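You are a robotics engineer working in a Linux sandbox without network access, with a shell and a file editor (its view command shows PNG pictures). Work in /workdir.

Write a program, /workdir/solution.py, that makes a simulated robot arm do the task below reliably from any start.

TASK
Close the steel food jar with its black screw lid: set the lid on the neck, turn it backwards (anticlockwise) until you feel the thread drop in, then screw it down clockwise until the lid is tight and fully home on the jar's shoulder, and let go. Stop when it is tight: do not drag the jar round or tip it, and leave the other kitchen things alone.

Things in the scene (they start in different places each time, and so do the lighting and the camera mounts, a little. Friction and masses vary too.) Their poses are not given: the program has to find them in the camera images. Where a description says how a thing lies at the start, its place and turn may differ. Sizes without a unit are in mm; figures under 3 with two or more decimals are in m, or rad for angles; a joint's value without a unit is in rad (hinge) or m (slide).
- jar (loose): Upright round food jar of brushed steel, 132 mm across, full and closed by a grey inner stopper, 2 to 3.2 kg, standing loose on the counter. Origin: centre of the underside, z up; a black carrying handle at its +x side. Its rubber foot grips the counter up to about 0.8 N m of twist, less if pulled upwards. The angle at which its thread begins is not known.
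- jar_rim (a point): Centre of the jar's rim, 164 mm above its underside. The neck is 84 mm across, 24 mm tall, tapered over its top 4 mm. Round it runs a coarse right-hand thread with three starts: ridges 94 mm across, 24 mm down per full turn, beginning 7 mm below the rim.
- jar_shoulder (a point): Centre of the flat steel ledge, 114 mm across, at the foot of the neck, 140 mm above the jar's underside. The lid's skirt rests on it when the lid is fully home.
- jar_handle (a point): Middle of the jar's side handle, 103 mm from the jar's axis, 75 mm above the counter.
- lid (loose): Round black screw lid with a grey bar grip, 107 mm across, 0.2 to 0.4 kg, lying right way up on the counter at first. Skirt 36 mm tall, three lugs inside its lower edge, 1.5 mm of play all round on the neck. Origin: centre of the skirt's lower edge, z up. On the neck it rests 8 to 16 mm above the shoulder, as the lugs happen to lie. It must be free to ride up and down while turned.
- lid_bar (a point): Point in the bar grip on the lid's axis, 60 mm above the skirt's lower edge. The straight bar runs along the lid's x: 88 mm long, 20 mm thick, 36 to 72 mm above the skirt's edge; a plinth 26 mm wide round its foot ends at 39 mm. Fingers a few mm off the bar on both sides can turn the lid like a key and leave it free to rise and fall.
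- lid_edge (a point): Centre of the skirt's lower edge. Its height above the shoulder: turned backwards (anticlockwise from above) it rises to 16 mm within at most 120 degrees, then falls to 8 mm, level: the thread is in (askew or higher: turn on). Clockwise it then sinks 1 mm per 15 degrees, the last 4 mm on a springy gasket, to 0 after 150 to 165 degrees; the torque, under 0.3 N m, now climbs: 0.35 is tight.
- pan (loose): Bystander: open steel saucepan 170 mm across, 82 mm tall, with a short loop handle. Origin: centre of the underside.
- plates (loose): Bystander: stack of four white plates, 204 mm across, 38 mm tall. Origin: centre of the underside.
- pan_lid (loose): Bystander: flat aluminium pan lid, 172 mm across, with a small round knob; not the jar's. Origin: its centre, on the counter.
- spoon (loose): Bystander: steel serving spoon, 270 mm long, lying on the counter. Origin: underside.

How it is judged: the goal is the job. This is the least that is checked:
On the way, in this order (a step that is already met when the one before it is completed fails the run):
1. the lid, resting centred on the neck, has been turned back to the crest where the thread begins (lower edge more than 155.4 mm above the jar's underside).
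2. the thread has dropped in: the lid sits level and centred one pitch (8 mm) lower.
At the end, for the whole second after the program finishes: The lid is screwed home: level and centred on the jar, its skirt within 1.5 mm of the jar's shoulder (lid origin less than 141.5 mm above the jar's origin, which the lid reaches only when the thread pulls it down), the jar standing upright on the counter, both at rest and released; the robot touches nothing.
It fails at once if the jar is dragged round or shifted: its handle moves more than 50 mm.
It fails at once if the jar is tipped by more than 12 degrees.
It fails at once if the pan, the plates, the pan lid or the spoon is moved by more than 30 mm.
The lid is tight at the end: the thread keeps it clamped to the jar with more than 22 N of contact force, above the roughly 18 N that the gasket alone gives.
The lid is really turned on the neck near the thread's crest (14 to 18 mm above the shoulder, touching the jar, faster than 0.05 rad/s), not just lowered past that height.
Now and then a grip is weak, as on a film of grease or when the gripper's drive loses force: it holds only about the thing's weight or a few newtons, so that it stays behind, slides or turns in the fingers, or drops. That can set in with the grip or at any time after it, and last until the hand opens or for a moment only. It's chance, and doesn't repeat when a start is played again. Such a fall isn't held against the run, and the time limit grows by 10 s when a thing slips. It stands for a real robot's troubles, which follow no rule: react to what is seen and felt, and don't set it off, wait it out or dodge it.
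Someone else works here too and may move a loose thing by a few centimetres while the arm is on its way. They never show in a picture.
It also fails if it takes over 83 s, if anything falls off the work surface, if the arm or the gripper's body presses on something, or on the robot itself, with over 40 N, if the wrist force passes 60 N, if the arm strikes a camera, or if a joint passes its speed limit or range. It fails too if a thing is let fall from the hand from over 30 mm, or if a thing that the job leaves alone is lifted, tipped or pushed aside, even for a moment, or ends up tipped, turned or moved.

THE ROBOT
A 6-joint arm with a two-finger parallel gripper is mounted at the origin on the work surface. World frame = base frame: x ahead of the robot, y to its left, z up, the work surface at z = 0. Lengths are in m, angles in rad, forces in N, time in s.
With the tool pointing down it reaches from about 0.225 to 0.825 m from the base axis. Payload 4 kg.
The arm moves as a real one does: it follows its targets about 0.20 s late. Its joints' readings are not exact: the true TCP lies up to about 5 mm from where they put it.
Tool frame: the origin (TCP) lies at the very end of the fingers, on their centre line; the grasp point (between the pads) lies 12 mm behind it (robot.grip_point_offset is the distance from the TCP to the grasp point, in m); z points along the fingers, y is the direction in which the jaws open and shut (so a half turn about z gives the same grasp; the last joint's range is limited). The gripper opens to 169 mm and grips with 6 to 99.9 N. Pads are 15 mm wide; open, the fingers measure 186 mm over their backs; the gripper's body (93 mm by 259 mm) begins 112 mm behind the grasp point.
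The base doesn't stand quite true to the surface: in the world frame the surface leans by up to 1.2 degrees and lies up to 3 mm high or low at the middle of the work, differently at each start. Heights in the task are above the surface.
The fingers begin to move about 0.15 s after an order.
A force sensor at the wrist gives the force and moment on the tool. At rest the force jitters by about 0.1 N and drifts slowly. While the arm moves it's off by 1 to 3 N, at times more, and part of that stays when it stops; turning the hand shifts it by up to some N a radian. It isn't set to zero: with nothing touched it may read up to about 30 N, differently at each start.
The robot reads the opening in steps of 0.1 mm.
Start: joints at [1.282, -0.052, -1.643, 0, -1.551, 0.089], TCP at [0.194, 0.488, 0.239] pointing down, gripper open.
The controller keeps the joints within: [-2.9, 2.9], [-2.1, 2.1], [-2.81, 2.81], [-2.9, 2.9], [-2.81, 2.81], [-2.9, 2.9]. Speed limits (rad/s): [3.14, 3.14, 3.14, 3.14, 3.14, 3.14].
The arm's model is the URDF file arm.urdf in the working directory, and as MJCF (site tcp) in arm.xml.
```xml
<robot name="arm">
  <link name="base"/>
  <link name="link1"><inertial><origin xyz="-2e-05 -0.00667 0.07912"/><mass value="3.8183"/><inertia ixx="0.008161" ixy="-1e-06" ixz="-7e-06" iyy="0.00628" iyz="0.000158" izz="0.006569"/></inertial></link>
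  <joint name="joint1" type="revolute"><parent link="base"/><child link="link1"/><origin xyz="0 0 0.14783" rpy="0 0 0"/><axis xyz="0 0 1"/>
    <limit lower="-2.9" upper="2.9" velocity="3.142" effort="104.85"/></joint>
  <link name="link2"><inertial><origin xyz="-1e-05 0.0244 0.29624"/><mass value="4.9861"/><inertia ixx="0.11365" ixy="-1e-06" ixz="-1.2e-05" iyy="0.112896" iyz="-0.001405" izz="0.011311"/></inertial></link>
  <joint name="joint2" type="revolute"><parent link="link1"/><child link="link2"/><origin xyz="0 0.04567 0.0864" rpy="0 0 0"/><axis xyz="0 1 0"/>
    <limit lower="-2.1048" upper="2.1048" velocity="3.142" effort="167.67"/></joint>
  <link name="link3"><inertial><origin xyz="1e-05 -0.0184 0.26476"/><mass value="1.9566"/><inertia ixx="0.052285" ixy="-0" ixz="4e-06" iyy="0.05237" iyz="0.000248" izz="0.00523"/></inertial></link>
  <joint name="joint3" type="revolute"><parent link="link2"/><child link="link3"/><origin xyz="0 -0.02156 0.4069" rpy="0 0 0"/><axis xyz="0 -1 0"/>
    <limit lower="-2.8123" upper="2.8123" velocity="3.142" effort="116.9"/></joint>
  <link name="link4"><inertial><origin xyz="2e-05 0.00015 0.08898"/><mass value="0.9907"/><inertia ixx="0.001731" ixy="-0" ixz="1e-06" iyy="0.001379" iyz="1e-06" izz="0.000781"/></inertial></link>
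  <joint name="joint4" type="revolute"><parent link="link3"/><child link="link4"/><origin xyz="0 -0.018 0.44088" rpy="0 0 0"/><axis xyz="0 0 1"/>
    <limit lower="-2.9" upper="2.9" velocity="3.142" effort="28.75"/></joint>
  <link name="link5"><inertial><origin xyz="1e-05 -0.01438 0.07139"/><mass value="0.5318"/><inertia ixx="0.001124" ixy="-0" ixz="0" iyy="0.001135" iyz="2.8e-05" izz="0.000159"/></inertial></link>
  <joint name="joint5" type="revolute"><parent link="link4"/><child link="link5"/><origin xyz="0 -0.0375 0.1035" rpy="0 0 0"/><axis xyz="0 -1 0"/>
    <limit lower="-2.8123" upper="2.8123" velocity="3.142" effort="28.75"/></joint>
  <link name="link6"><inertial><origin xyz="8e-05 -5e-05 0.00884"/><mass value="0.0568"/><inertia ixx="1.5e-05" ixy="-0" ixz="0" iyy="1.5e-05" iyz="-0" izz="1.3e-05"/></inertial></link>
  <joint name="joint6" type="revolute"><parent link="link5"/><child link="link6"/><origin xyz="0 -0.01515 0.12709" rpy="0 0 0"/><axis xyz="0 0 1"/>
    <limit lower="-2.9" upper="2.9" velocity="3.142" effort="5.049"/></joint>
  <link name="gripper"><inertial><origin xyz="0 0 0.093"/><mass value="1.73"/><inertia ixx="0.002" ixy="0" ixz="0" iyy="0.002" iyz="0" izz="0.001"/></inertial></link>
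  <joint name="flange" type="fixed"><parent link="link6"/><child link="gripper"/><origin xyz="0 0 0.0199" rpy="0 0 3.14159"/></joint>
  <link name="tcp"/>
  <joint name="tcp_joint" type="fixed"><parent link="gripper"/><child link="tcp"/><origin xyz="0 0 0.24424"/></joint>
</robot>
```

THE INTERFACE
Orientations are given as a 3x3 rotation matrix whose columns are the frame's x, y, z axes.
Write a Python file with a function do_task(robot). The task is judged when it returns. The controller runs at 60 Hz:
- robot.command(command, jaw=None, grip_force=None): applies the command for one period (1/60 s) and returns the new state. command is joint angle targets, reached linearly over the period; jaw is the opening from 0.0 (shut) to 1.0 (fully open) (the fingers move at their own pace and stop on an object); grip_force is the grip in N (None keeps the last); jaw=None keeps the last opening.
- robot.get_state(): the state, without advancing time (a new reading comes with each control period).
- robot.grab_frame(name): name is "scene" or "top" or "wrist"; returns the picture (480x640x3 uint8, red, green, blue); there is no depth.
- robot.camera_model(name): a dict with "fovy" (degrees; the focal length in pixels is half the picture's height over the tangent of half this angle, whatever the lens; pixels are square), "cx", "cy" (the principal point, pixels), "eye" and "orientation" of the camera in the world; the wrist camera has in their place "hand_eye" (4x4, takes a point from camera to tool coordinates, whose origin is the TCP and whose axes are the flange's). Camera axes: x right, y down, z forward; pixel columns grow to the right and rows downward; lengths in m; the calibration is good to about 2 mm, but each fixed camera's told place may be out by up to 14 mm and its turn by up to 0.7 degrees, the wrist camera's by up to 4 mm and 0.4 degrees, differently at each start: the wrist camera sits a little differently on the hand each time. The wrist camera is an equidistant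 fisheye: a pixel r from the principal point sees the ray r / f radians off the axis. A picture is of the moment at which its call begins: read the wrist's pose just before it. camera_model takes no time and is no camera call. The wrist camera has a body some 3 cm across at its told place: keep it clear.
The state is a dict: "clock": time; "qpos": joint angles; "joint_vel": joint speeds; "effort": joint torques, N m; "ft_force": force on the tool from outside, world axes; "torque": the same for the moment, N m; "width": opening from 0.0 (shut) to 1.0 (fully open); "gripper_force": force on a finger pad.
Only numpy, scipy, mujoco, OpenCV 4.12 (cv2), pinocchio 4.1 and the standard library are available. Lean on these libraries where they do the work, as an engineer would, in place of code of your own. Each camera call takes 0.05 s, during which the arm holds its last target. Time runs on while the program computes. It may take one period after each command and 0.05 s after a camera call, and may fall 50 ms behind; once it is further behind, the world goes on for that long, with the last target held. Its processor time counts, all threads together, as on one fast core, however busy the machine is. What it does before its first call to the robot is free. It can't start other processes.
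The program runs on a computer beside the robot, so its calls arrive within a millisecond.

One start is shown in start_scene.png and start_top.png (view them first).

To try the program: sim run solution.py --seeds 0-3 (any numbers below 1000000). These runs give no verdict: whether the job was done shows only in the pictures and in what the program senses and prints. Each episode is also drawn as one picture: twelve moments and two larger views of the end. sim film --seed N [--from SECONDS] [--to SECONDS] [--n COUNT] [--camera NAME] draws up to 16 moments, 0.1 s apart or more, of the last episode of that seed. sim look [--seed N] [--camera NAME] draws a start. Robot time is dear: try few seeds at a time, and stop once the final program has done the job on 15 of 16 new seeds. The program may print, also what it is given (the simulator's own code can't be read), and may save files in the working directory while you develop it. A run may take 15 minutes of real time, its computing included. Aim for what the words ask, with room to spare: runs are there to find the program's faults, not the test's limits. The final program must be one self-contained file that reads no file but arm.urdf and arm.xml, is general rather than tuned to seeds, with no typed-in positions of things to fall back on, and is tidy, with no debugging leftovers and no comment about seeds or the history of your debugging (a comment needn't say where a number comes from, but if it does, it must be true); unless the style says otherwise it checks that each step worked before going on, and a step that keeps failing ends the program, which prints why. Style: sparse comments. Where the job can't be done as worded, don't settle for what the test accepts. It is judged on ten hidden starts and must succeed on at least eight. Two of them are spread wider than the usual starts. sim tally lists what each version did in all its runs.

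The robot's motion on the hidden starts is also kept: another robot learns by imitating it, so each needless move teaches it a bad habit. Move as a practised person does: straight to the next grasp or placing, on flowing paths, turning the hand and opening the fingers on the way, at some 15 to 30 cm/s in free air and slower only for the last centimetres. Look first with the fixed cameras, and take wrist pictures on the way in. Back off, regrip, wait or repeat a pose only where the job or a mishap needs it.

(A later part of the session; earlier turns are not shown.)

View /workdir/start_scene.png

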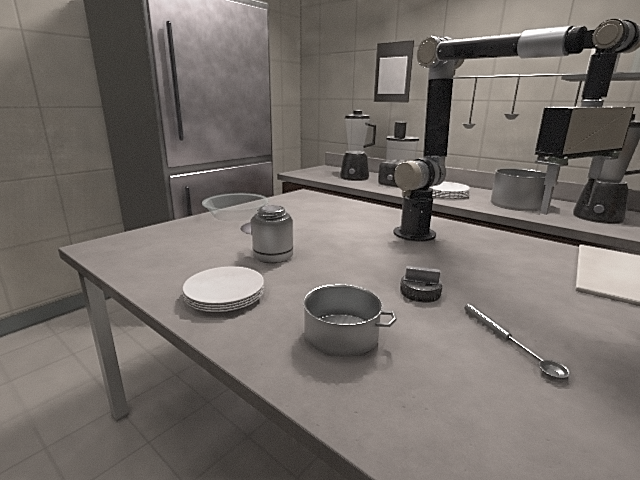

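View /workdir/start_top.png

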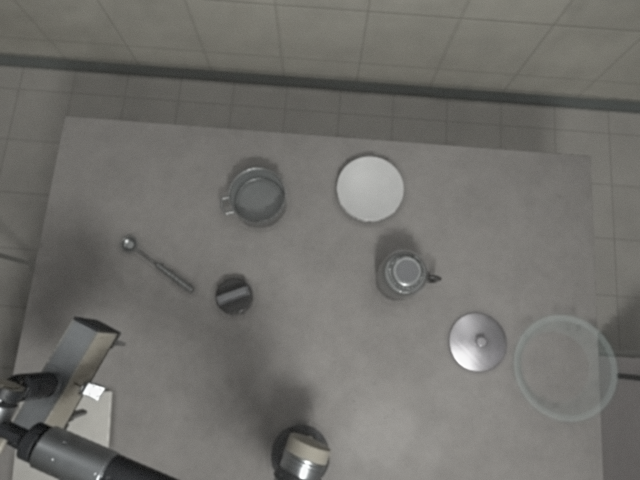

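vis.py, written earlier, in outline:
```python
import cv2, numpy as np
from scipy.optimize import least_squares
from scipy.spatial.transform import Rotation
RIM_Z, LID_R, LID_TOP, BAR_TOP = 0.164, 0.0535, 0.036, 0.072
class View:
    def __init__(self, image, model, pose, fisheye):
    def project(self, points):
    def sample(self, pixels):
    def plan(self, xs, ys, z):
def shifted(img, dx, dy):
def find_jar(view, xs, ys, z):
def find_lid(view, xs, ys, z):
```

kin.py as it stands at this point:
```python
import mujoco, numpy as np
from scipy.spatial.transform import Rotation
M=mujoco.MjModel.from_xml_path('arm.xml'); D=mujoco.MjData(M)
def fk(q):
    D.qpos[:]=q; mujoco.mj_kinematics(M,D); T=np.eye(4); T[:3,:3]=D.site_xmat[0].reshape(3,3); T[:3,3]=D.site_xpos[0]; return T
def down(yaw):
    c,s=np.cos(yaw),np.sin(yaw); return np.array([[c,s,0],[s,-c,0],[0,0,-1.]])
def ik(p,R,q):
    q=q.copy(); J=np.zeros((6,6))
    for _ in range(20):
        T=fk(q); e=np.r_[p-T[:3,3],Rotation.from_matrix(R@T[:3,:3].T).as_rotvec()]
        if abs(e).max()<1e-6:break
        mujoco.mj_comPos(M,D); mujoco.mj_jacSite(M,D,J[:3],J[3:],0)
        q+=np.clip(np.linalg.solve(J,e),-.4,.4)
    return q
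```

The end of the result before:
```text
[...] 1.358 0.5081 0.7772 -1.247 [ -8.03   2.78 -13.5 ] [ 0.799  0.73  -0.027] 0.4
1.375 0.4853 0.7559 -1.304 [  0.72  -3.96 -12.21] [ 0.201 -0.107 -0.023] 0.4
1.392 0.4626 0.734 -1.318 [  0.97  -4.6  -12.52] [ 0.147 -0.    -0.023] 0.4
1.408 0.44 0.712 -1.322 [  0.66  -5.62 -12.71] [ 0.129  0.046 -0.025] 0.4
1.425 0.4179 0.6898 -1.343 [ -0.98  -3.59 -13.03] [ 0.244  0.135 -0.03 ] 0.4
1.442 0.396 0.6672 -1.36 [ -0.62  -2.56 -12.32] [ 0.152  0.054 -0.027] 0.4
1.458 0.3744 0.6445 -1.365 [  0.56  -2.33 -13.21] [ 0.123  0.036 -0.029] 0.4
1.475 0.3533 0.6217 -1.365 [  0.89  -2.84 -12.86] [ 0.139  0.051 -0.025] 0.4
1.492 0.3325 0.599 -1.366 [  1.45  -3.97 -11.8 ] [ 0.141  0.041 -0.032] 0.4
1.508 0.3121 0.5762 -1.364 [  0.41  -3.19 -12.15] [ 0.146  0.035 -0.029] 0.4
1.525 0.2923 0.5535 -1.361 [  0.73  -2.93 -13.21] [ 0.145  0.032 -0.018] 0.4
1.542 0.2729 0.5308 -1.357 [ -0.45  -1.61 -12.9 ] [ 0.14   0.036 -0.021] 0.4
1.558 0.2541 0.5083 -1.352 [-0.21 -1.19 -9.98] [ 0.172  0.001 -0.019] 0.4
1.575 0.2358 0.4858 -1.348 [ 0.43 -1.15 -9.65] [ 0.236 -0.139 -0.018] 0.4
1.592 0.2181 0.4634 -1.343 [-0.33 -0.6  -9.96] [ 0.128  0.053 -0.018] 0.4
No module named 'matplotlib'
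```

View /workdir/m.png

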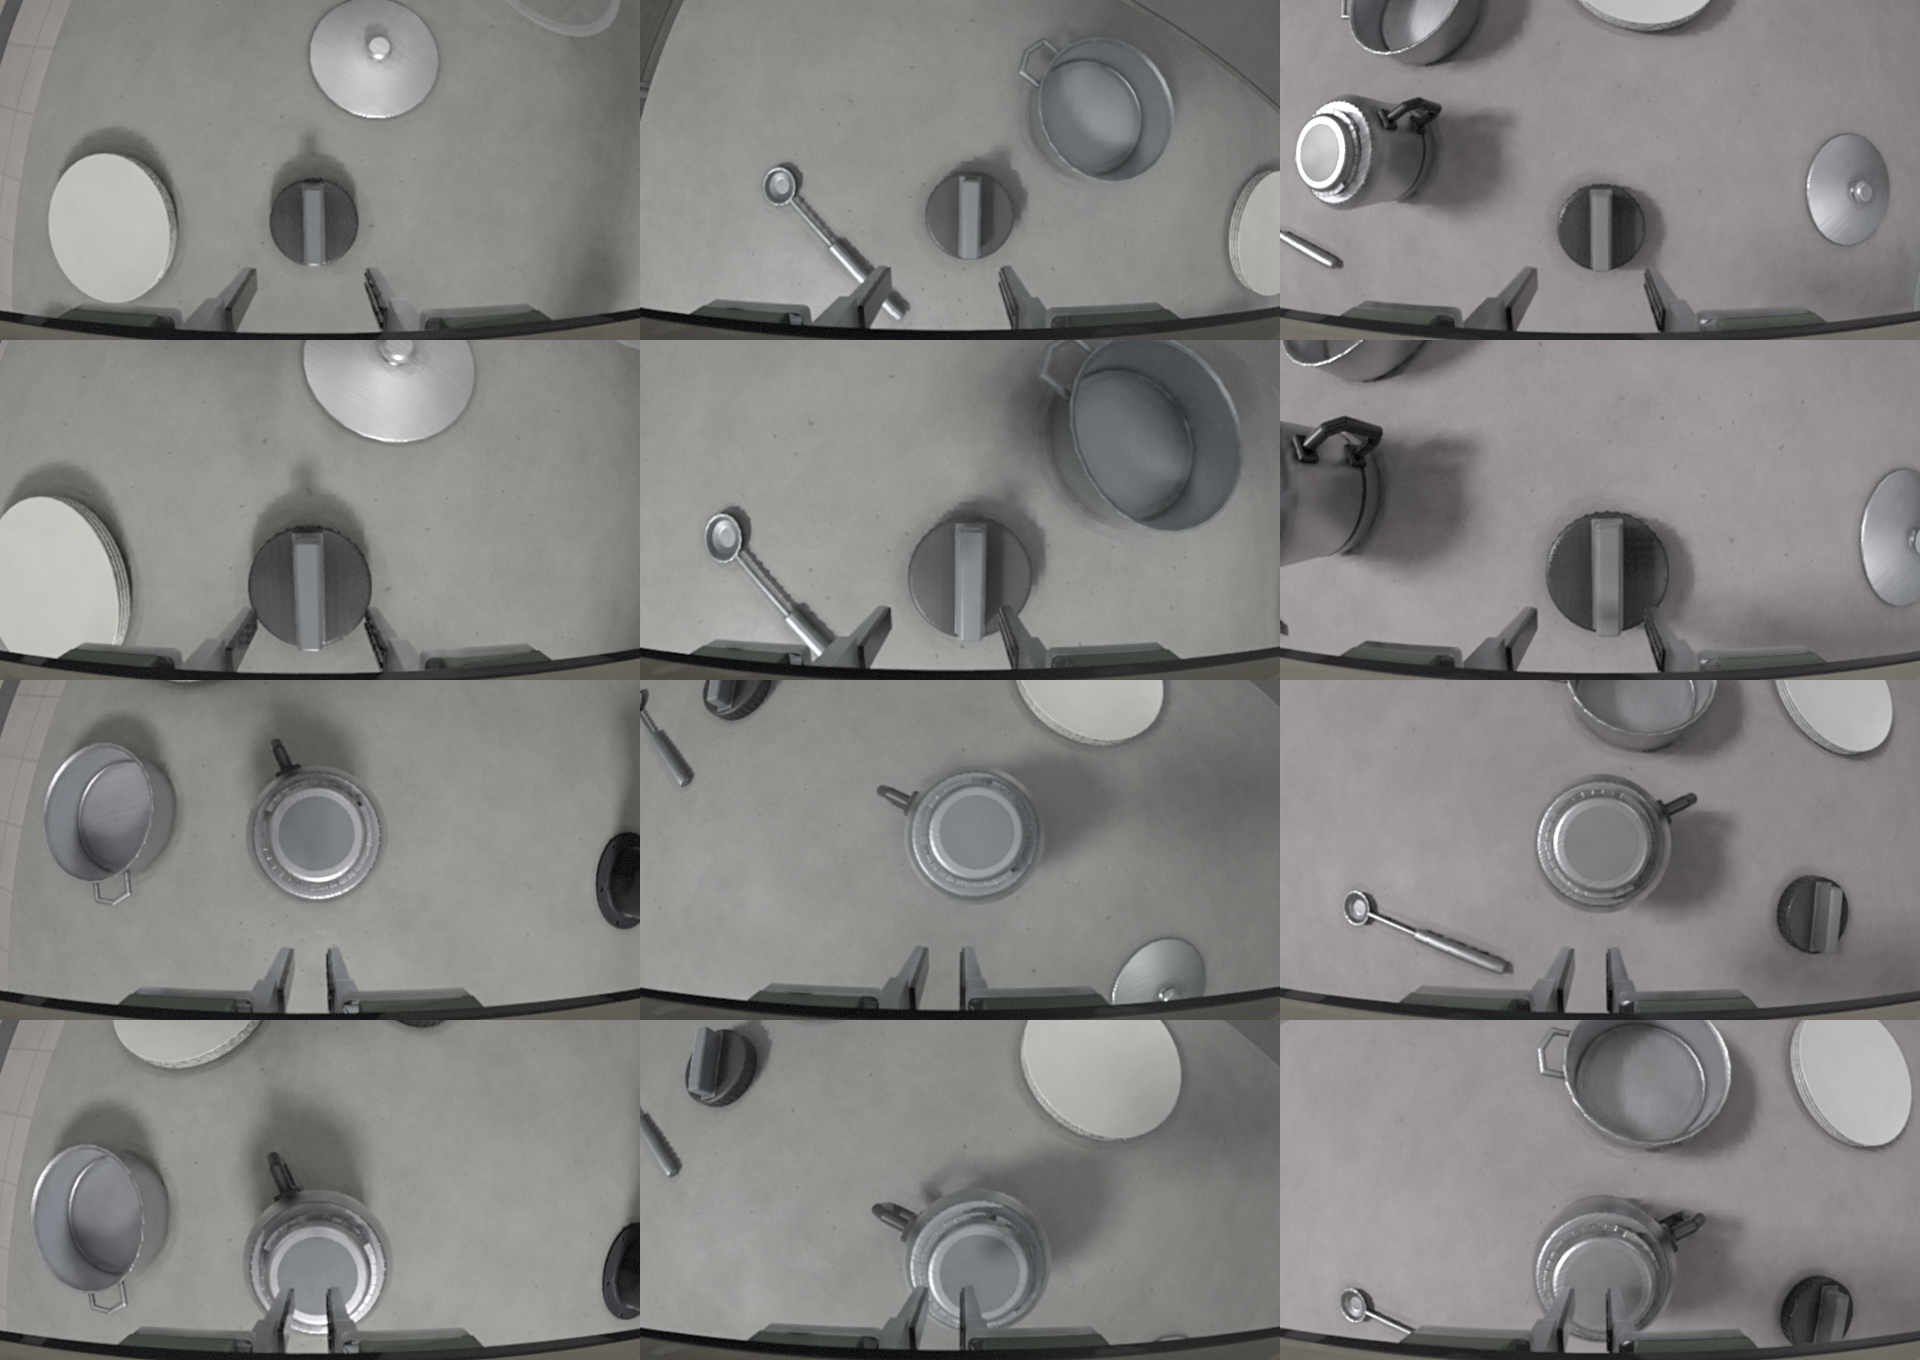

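```bash
cd /workdir; python -c "
import cv2,numpy as np
m=cv2.imread('m.png')
R=[np.hstack([cv2.resize(m[y:y+170,640*i+230:640*i+400],None,fx=4,fy=4,interpolation=cv2.INTER_CUBIC) for i in range(3)]) for y in (500,750)]
cv2.imwrite('m2.png',np.vstack(R))"
```

View /workdir/m2.png

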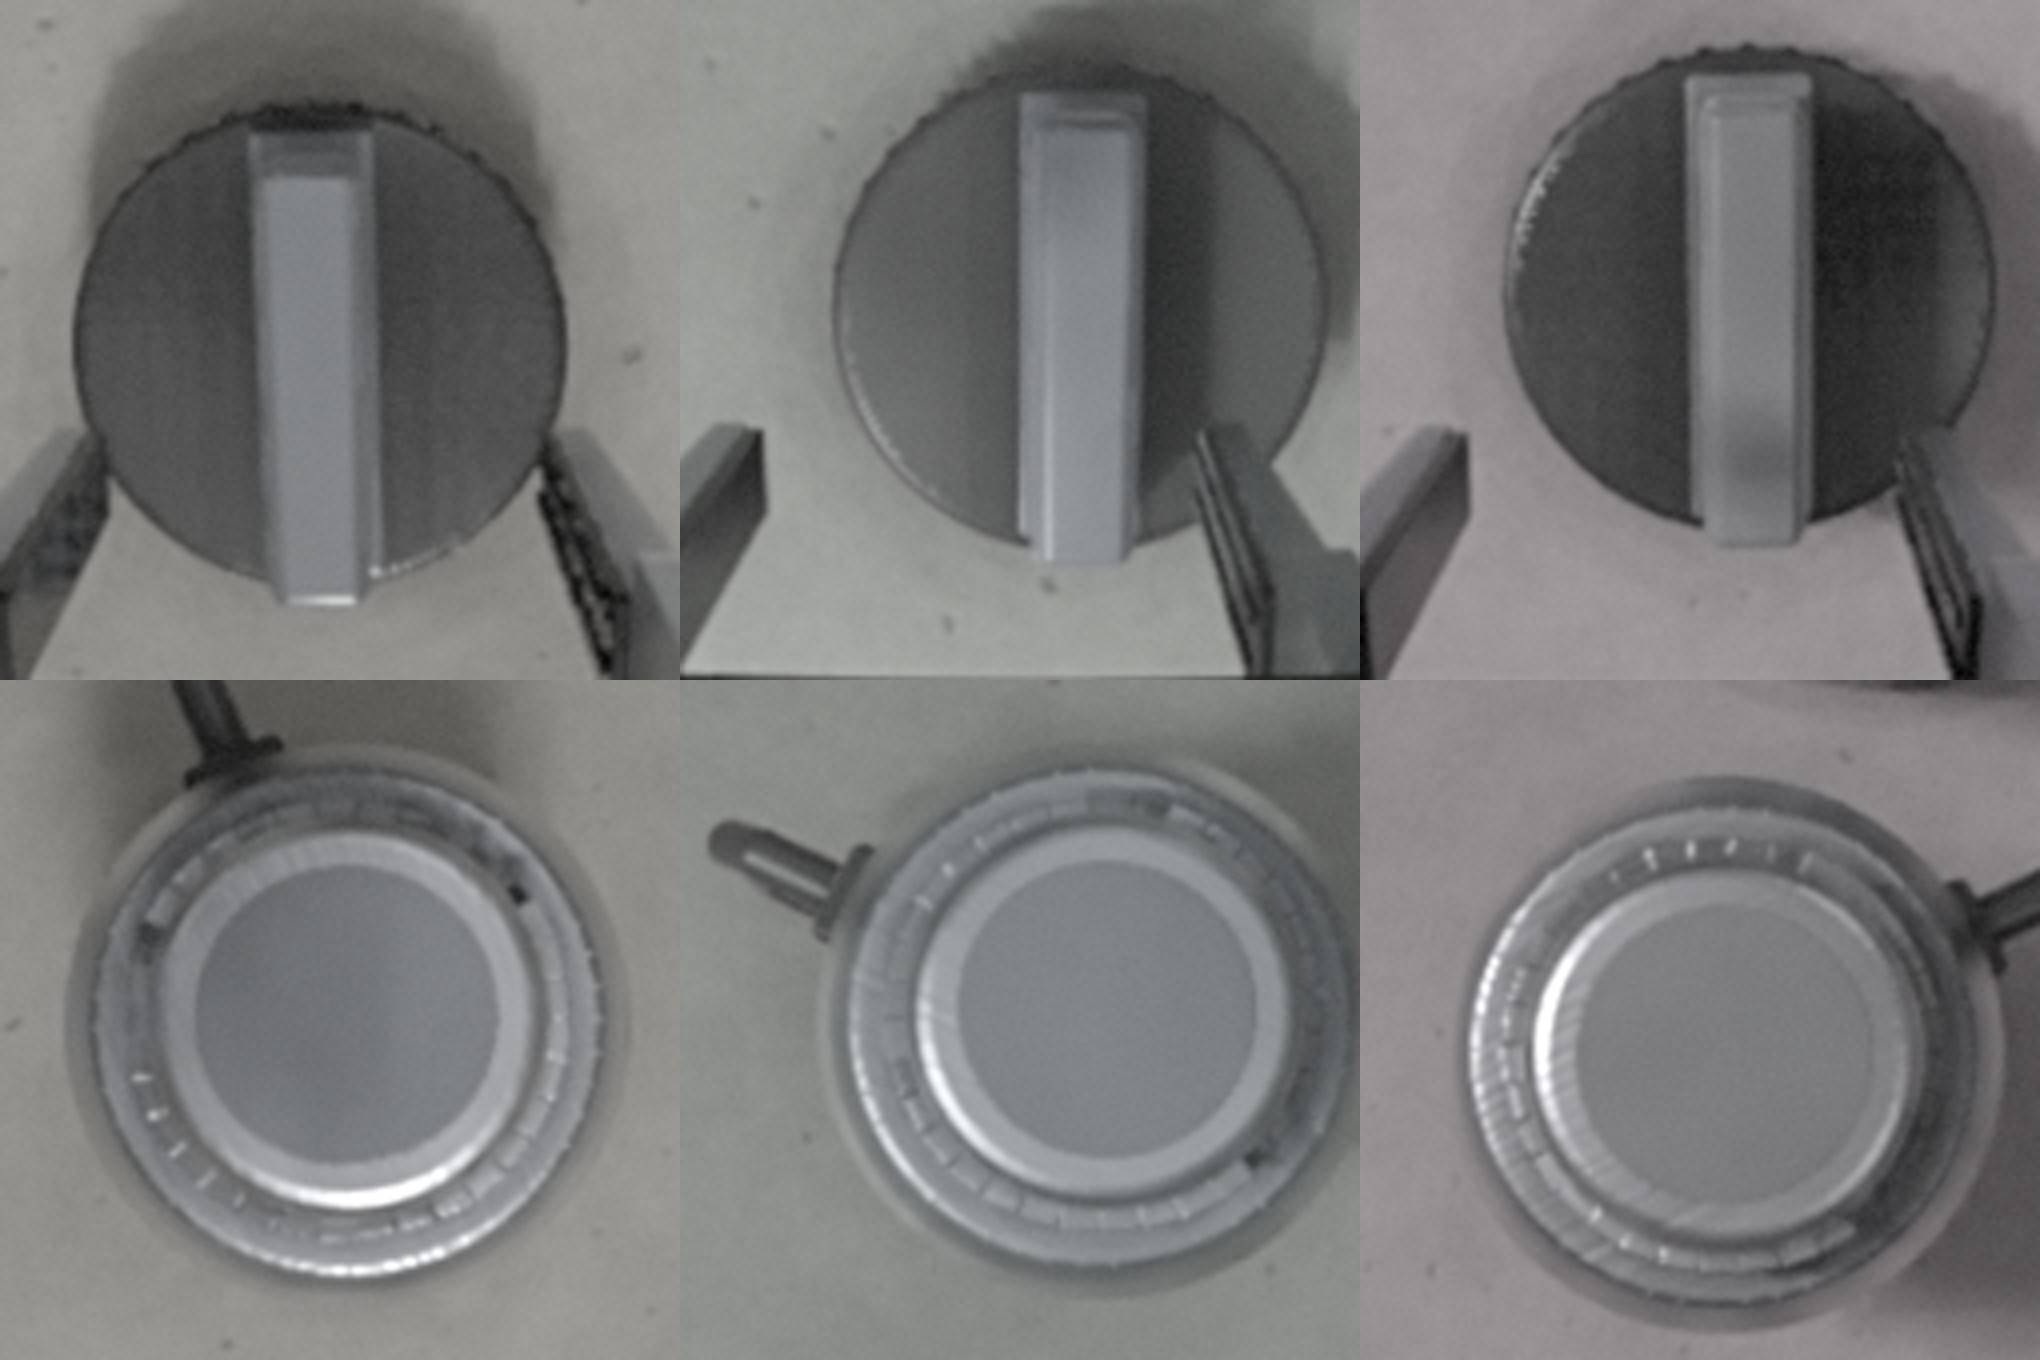

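```bash
cd /workdir; cat > t3.py <<'E'
from vis import *
import pickle
R=[]
for i in range(10):
    d=pickle.load(open(f'data/s{i}.pkl','rb')); v=View(d['wrist'],d['wrist_m'],d['wrist_m']['hand_eye'],True)
    row=[]
    for sg,x0 in ((-1,115),(1,420)):
        im=cv2.resize(np.clip(d['wrist'][250:340,x0:x0+90,::-1]*1.6,0,255).astype('u1'),None,fx=4,fy=4,interpolation=cv2.INTER_CUBIC)
        for p in v.project(np.array([[x,sg*0.0845,z] for x in (-.0075,.0075) for z in (0,-0.024)])):
            cv2.circle(im,tuple(((p-[x0,250]+.5)*4).astype(int)),2,(0,0,255),-1)
        row.append(im)
    R.append(np.vstack(row))
cv2.imwrite('m.png',np.vstack([np.hstack(R[:5]),np.hstack(R[5:])]))
E
python t3.py
```

View /workdir/m.png

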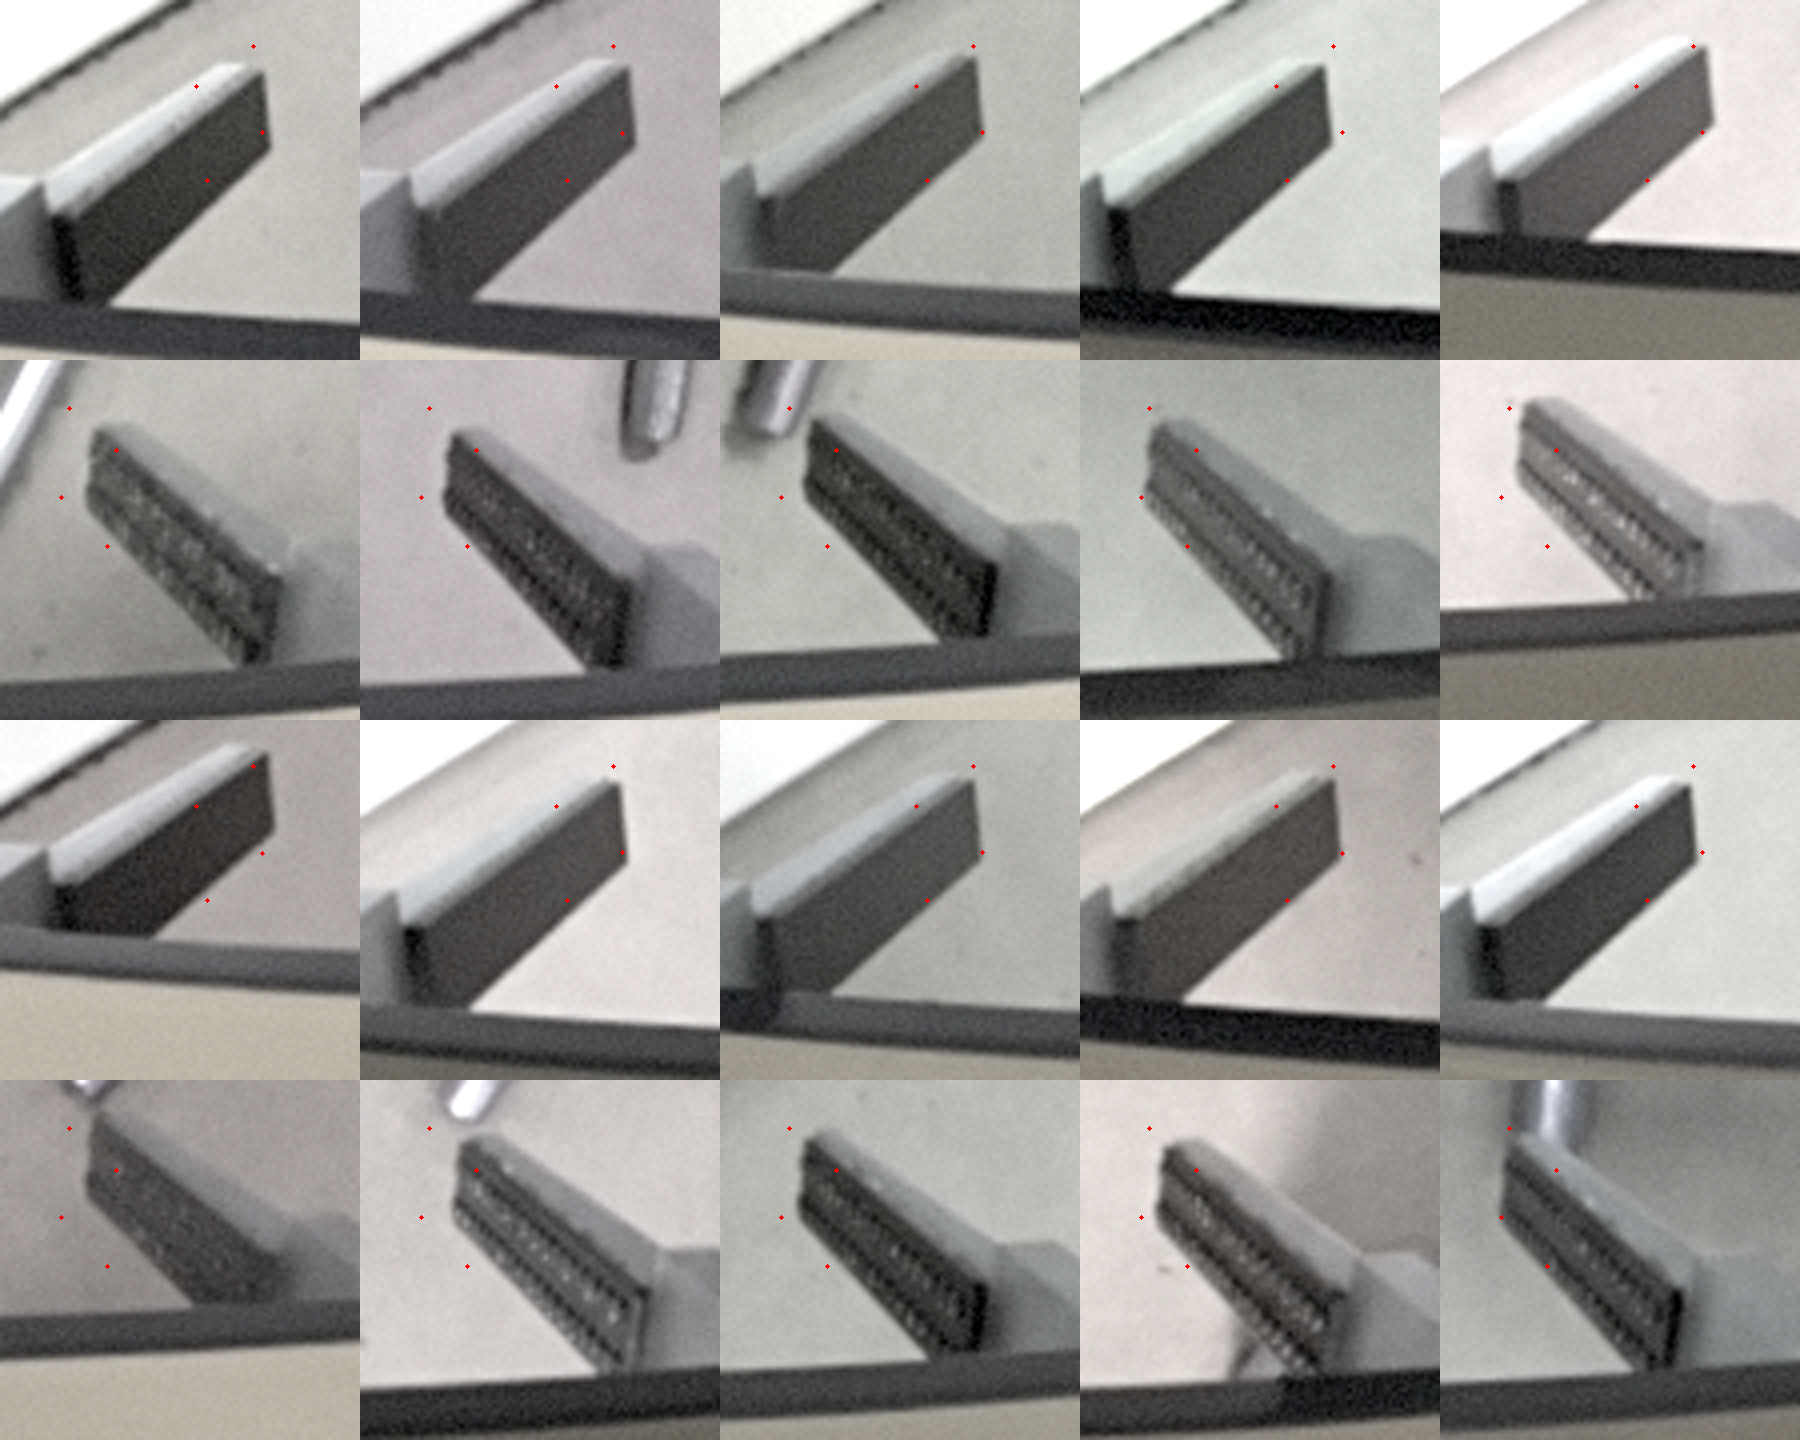

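```bash
cd /workdir; cat > fit.py <<'E'
from vis import *
def polyline(points):
    points=np.asarray(points,float)
    return np.stack([points[:-1], points[1:]], 1)
def line(a,b,n): return polyline(np.linspace(a,b,n+1))
def circle(radius,z,n,bright_outside):
    a=np.linspace(0,2*np.pi,n+1)*(1 if bright_outside else -1)
    return polyline(np.stack(np.broadcast_arrays(radius*np.cos(a),radius*np.sin(a),z),1))
def place(points, pose):
    rot=(cv2.Rodrigues(np.array([pose[4],pose[5],0.]))[0] @ cv2.Rodrigues(np.array([0.,0.,pose[3]]))[0])
    return points@rot.T+pose[:3]
def fit_edges(view, edges, guess, sigma, visible=None, reaches=(6,3,2), dbg=None):
    pose=np.array(guess,float); sigma=np.array(sigma,float); free=np.flatnonzero(sigma)
    mids=edges.mean(1)
    for reach in reaches:
        ends=view.project(place(edges,pose)); pix=ends.mean(1)
        t=ends[:,1]-ends[:,0]; t/=np.linalg.norm(t,axis=1,keepdims=True)
        n=np.stack([-t[:,1],t[:,0]],1)
        seen=(pix>4).all(1)&(pix<[635,475]).all(1)
        if visible: seen&=visible(place(mids,pose),pix)
        offs=np.arange(-reach-1.5,reach+1.6,0.5)
        prof=sum(view.sample(pix[:,None]+offs[None,:,None]*n[:,None]+k*t[:,None]) for k in (-1.2,0,1.2))/3
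        grad=prof[:,4:]-prof[:,:-4]; offs=offs[2:-2]
        peak=(grad[:,1:-1]>=grad[:,2:])&(grad[:,1:-1]>grad[:,:-2])
        k=(grad[:,1:-1]*peak*np.exp(-0.5*(offs[1:-1]/reach)**2)).argmax(1)+1
        i=np.arange(len(k)); a,b,c=grad[i,k-1],grad[i,k],grad[i,k+1]
        ok=seen&peak[i,k-1]&(b>0.025)
        found=offs[k]+0.25*(a-c)/np.minimum(a-2*b+c,-1e-6)
        base=view.project(place(mids,pose))
        J=np.stack([((view.project(place(mids,pose+1e-5*np.eye(6)[j]))-base)*n).sum(1)/1e-5*sigma[j] for j in free],1)
        off=(pose-guess)[free]/sigma[free]
        step=np.zeros(len(free))
        for scale in (reach,reach/2,reach/4,reach/5):
            w=ok/(1+((found-J@step)/scale)**2)**2
            H=J.T@(J*w[:,None])+np.eye(len(free))
            step=np.linalg.solve(H,J.T@(w*found)-off)
        pose[free]+=step*sigma[free]
    res=found-J@step
    good=ok&(abs(res)<0.8)
    if dbg is not None: dbg.update(pix=pix+found[:,None]*n,good=good,seen=seen,res=res,ok=ok,sd=np.sqrt(np.diag(np.linalg.inv(H)))*sigma[free])
    return pose, good.sum()/max(seen.sum(),1), seen.mean()
def pad_edges(half,w=0.0070,w2=0.0075):
    E=[]
    for s in (-1,1):
        e=np.concatenate([line([-w2,s*half,-0.022],[-w,s*half,-0.002],10),line([-0.005,s*half,0],[0.005,s*half,0],8),line([w,s*half,-0.002],[w2,s*half,-0.03],10)])
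        E.append(e if s<0 else e[:,::-1])
    return np.concatenate(E)
def draw(img,dbg,size=200,k=3):
    c=dbg['pix'][dbg['seen']].mean(0) if dbg['seen'].any() else np.array([320,240.]); o=c-size/2
    im=cv2.warpAffine(img[:,:,::-1],np.float32([[k,0,-o[0]*k],[0,k,-o[1]*k]]),(size*k,size*k),flags=cv2.INTER_CUBIC)
    for p,g,s in zip(dbg['pix'],dbg['good'],dbg['seen']):
        if s: cv2.circle(im,tuple(((p-o)*k).round().astype(int)),1,(0,255,0) if g else (0,0,255),-1)
    return im
def lid_edges(eye):
    rim=circle(0.0528,0.034,72,True)
    low=circle(0.0530,0.001,72,True)
    m=rim.mean(1); side=((eye-m)[:,:2]*m[:,:2]).sum(1)>0
    rim[side]=low[side]
    return np.concatenate([rim,line([0.042,0.013,0.038],[-0.036,0.013,0.038],14),line([-0.036,-0.013,0.038],[0.042,-0.013,0.038],14)])
JAR=np.concatenate([circle(0.0315,0,48,True),circle(0.0385,0,48,False)])
E
cat > t4.py <<'E'
from fit import *
from kin import fk
import pickle,glob,time
np.set_printoptions(suppress=True,linewidth=160)
R=[]
for i in range(20):
    d=pickle.load(open(f'data/s{i}.pkl','rb')); v=View(d['wrist'],d['wrist_m'],d['wrist_m']['hand_eye'],True)
    g={}; p,q,_=fit_edges(v,pad_edges(0.0845),np.zeros(6),[.003,.003,.003,.005,0,0],reaches=(10,6,3,2),dbg=g); print((p*1e3).round(1),round(q,2),[round(g['res'][a:b][g['good'][a:b]].mean(),2) for a,b in ((0,10),(10,18),(18,28),(28,38),(38,46),(46,56))])
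for f in sorted(glob.glob('data/p1_*')):
    d=pickle.load(open(f,'rb')); print(f); row=[]
    for tag,s,img in d['fr']:
        T=fk(s['qpos']); v=View(img,d['wm'],T@d['wm']['hand_eye'],True)
        if np.linalg.norm(T[:2,3]-d['lid'][:2])<0.2:
            a=np.arange(-.07,.07,.002); l,y,sc=find_lid(v,d['lid'][0]+a,d['lid'][1]+a,0); p0=np.r_[l,y,0,0]
            g={}; t=time.time(); p,q,_=fit_edges(v,lid_edges(place((v.eye-l),np.r_[0,0,0,-y,0,0])),p0,[.01,.01,.01,.2,0,0],dbg=g); 
            print(' lid',tag,T[:3,3].round(3),(p0*1e3).round(1)[:4],sc.max().round(2),(p*1e3).round(1)[:4],round(q,2),round(time.time()-t,4),g['res'][72:86].mean().round(2),g['res'][86:].mean().round(2))
            if tag=='s':row.append(draw(img,g))
        if np.linalg.norm(T[:2,3]-d['jar'][:2])<0.25:
            a=np.arange(-.07,.07,.002); l,sc=find_jar(v,d['jar'][0]+a,d['jar'][1]+a,RIM_Z); p0=np.r_[l,0,0,0]
            g={}; p,q,_=fit_edges(v,JAR,p0,[.01,.01,.01,0,0,0],dbg=g); 
            print(' jar',tag,T[:3,3].round(3),(p0*1e3).round(1)[:3],sc.max().round(2),(p*1e3).round(1)[:3],round(q,2),np.median(g['res'][:48]).round(2),np.median(g['res'][48:]).round(2))
            if tag=='s':row.append(draw(img,g))
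    R.append(np.hstack([row[1]]+row[-2:]))
cv2.imwrite('m.png',np.vstack(R))
E
python t4.py
```

View /workdir/m.png

```text
[-1.2  3.  -4.1 -3.8  0.   0. ] 0.79 [np.float64(0.07), np.float64(-0.18), np.float64(nan), np.float64(-0.21), np.float64(0.04), np.float64(-0.09)]
[-2.1  3.3 -2.3 -0.3  0.   0. ] 0.84 [np.float64(-0.6), np.float64(-0.02), np.float64(-0.41), np.float64(-0.22), np.float64(-0.05), np.float64(-0.52)]
[ 0.5  2.2 -4.9 -0.6  0.   0. ] 0.8 [np.float64(-0.34), np.float64(-0.1), np.float64(-0.53), np.float64(-0.63), np.float64(-0.11), np.float64(-0.08)]
[-0.7 -0.5 -3.6 -3.2  0.   0. ] 0.77 [np.float64(0.03), np.float64(-0.17), np.float64(-0.6), np.float64(-0.01), np.float64(-0.05), np.float64(0.42)]
[ 1.9  2.3 -0.2 -4.5  0.   0. ] 0.82 [np.float64(0.06), np.float64(-0.09), np.float64(-0.78), np.float64(-0.03), np.float64(0.08), np.float64(0.27)]
[ 3.4  3.3 -1.7 -2.8  0.   0. ] 0.77 [np.float64(nan), np.float64(-0.06), np.float64(-0.24), np.float64(-0.28), np.float64(0.05), np.float64(-0.24)]
[ 0.6  3.4 -6.1 -3.5  0.   0. ] 0.84 [np.float64(-0.08), np.float64(-0.19), np.float64(-0.62), np.float64(-0.09), np.float64(-0.01), np.float64(0.17)]
[ 0.1  1.6 -4.2 -1.9  0.   0. ] 0.79 [np.float64(-0.23), np.float64(-0.12), np.float64(-0.64), np.float64(-0.71), np.float64(-0.02), np.float64(-0.05)]
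[-0.3  1.4 -4.  -0.7  0.   0. ] 0.86 [np.float64(-0.7), np.float64(-0.08), np.float64(-0.29), np.float64(-0.12), np.float64(-0.08), np.float64(-0.29)]
[-1.  -0.5 -1.3 -3.3  0.   0. ] 0.8 [np.float64(0.05), np.float64(-0.11), np.float64(nan), np.float64(-0.21), np.float64(0.07), np.float64(-0.15)]
[ 1.2  4.1 -3.8 -2.   0.   0. ] 0.86 [np.float64(-0.2), np.float64(-0.08), np.float64(-0.67), np.float64(-0.09), np.float64(-0.09), np.float64(-0.09)]
[-2.1  4.  -1.5 -0.2  0.   0. ] 0.79 [np.float64(-0.21), np.float64(0.0), np.float64(nan), np.float64(0.06), np.float64(-0.1), np.float64(0.02)]
[ 2.   1.8 -5.7 -1.7  0.   0. ] 0.95 [np.float64(-0.31), np.float64(-0.14), np.float64(-0.45), np.float64(-0.17), np.float64(-0.05), np.float64(0.04)]
[ 0.8  4.7 -4.5 -1.2  0.   0. ] 0.95 [np.float64(-0.45), np.float64(-0.08), np.float64(-0.49), np.float64(-0.21), np.float64(-0.12), np.float64(-0.39)]
[-0.7  3.  -3.6 -2.9  0.   0. ] 1.0 [np.float64(-0.16), np.float64(-0.11), np.float64(-0.37), np.float64(-0.11), np.float64(-0.04), np.float64(0.06)]
[ 0.9 -1.5 -5.6 -2.8  0.   0. ] 0.95 [np.float64(-0.21), np.float64(-0.15), np.float64(-0.56), np.float64(-0.03), np.float64(-0.07), np.float64(0.11)]
[-1.4  1.9 -4.8 -0.9  0.   0. ] 0.96 [np.float64(-0.23), np.float64(-0.1), np.float64(-0.4), np.float64(0.11), np.float64(-0.17), np.float64(0.1)]
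[ 2.5  2.  -5.7  0.   0.   0. ] 0.79 [np.float64(nan), np.float64(-0.1), np.float64(-0.14), np.float64(-0.43), np.float64(-0.16), np.float64(-0.2)]
[-1.3  2.9 -5.6 -0.3  0.   0. ] 0.84 [np.float64(-0.32), np.float64(-0.11), np.float64(-0.58), np.float64(0.21), np.float64(-0.15), np.float64(0.15)]
[ 0.3  0.4 -3.1  0.4  0.   0. ] 0.88 [np.float64(-0.58), np.float64(-0.04), np.float64(-0.33), np.float64(-0.04), np.float64(-0.1), np.float64(-0.15)]
data/p1_13be.pkl
 jar m [0.297 0.245 0.245] [504. 115. 164.] 0.85 [503.4 114.8 168.1] 0.71 -0.01 -0.12
 jar m [0.386 0.02  0.246] [500. 121. 164.] 0.86 [498.5 117.9 169.6] 0.58 -0.08 -0.87
 lid m [ 0.452 -0.159  0.25 ] [  478.   -239.      0.  -1242.3] 0.99 [  481.6  -235.     -5.7 -1257.8] 0.39 0.002 -5605.25 1.32
 lid m [ 0.478 -0.229  0.25 ] [  478.   -239.      0.  -1240.5] 1.0 [  481.1  -233.3    -6.2 -1310.9] 0.37 0.002 -3597.99 -1110.85
 lid m [ 0.482 -0.234  0.25 ] [  478.   -239.      0.  -1228.3] 1.0 [  479.2  -232.2   -14.5 -1251.1] 0.42 0.002 -3681.06 0.66
 lid s [ 0.483 -0.233  0.25 ] [  478.  -239.     0. -1231.] 1.0 [  478.9  -232.4   -12.3 -1221.1] 0.44 0.002 -2856.87 2243.91
 lid s [ 0.482 -0.235  0.12 ] [  488.   -239.      0.  -1219.5] 1.0 [  487.2  -237.2    -0.2 -1229.2] 0.28 0.002 0.75 1740.52
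 lid s [ 0.482 -0.235  0.249] [  478.   -239.      0.  -1235.9] 1.0 [  479.7  -232.2   -13.6 -1249.7] 0.41 0.002 -1845.63 1393.65
 jar s [0.481 0.195 0.25 ] [500. 117. 164.] 0.66 [500.2 119.  165.6] 0.74 -0.03 -0.53
 jar s [0.506 0.12  0.22 ] [500. 121. 164.] 0.35 [498.7 120.2 166.1] 0.65 -0.1 -0.52
data/p1_22c7.pkl
 lid m [0.447 0.352 0.246] [598.  264.    0.  376.5] 0.95 [595.5 266.1   4.7 274.6] 0.72 0.0022 -2047.52 0.47
 lid m [0.545 0.298 0.249] [598.  262.    0.  386.6] 0.97 [596.1 265.6   7.9 213.5] 0.75 0.0021 -2512.43 -2359.98
 lid m [0.581 0.279 0.25 ] [598.  260.    0.  385.8] 0.98 [596.5 261.7  -6.9 358.9] 0.49 0.002 -2045.36 -3275.77
 lid m [0.582 0.279 0.25 ] [598.  260.    0.  386.1] 0.98 [596.6 261.7  -6.7 342.6] 0.5 0.0021 -1947.51 -787.14
 lid s [0.582 0.279 0.25 ] [598.  260.    0.  385.7] 0.98 [596.6 262.   -6.7 540.6] 0.48 0.002 -3578.69 -2815.17
 lid s [0.584 0.278 0.121] [600. 266.   0. 362.] 0.97 [596.6 265.1   5.7 245. ] 0.68 0.002 -868.37 784.73
 lid s [0.584 0.278 0.249] [598.  260.    0.  379.5] 0.93 [596.8 264.9   8.8 529.6] 0.69 0.002 -1208.58 -3276.55
 jar s [ 0.411 -0.157  0.25 ] [ 491. -147.  164.] 0.87 [ 492.4 -147.9  162.7] 0.8 0.0 -0.3
 jar s [ 0.484 -0.127  0.22 ] [ 491. -147.  164.] 0.67 [ 492.4 -147.6  167.8] 0.6 -0.57 -0.18
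data/p1_989d.pkl
 jar m [0.349 0.122 0.247] [547. 199. 164.] 0.38 [536.4 193.8 186.8] 0.69 -0.22 -0.52
 lid m [ 0.4   -0.018  0.248] [413.  -86.    0.  -59.1] 1.0 [418.  -83.8   2.2  63.5] 0.66 0.002 1377.47 -1944.74
 lid m [ 0.421 -0.072  0.25 ] [413.  -88.    0.  -58.2] 1.0 [ 416.1  -84.7   -5.3 -127.2] 0.43 0.002 -4525.9 3096.35
 lid m [ 0.425 -0.075  0.25 ] [421.  -88.    0.  -69.4] 1.0 [ 415.3  -85.4  -11.  -101. ] 0.46 0.002 -1715.69 -480.92
 lid s [ 0.425 -0.075  0.25 ] [413.  -88.    0.  -67.4] 1.0 [ 417.2  -83.6    1.8 -235.6] 0.61 0.002 -1064.56 -4569.24
 lid s [ 0.425 -0.076  0.12 ] [435.  -86.    0.  -52.4] 1.0 [433.2 -88.6  -7.8 -23.1] 0.48 0.002 -1714.61 -4158.17
 lid s [ 0.425 -0.076  0.249] [431.  -86.    0.  -55.8] 0.99 [434.3 -92.1   3.5  43.4] 0.66 0.002 -8864.55 -7462.42
 jar s [0.471 0.214 0.25 ] [541. 201. 164.] 0.61 [539.9 200.2 165.6] 0.82 -0.2 -0.41
 jar s [0.55 0.21 0.22] [539. 201. 164.] 0.09 [540.2 200.9 167.5] 0.57 -0.11 0.07
/workdir/t4.py:8: RuntimeWarning: Mean of empty slice.
  g={}; p,q,_=fit_edges(v,pad_edges(0.0845),np.zeros(6),[.003,.003,.003,.005,0,0],reaches=(10,6,3,2),dbg=g); print((p*1e3).round(1),round(q,2),[round(g['res'][a:b][g['good'][a:b]].mean(),2) for a,b in ((0,10),(10,18),(18,28),(28,38),(38,46),(46,56))])
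numpy/_core/_methods.py:144: RuntimeWarning: invalid value encountered in scalar divide
  ret = ret.dtype.type(ret / rcount)
```

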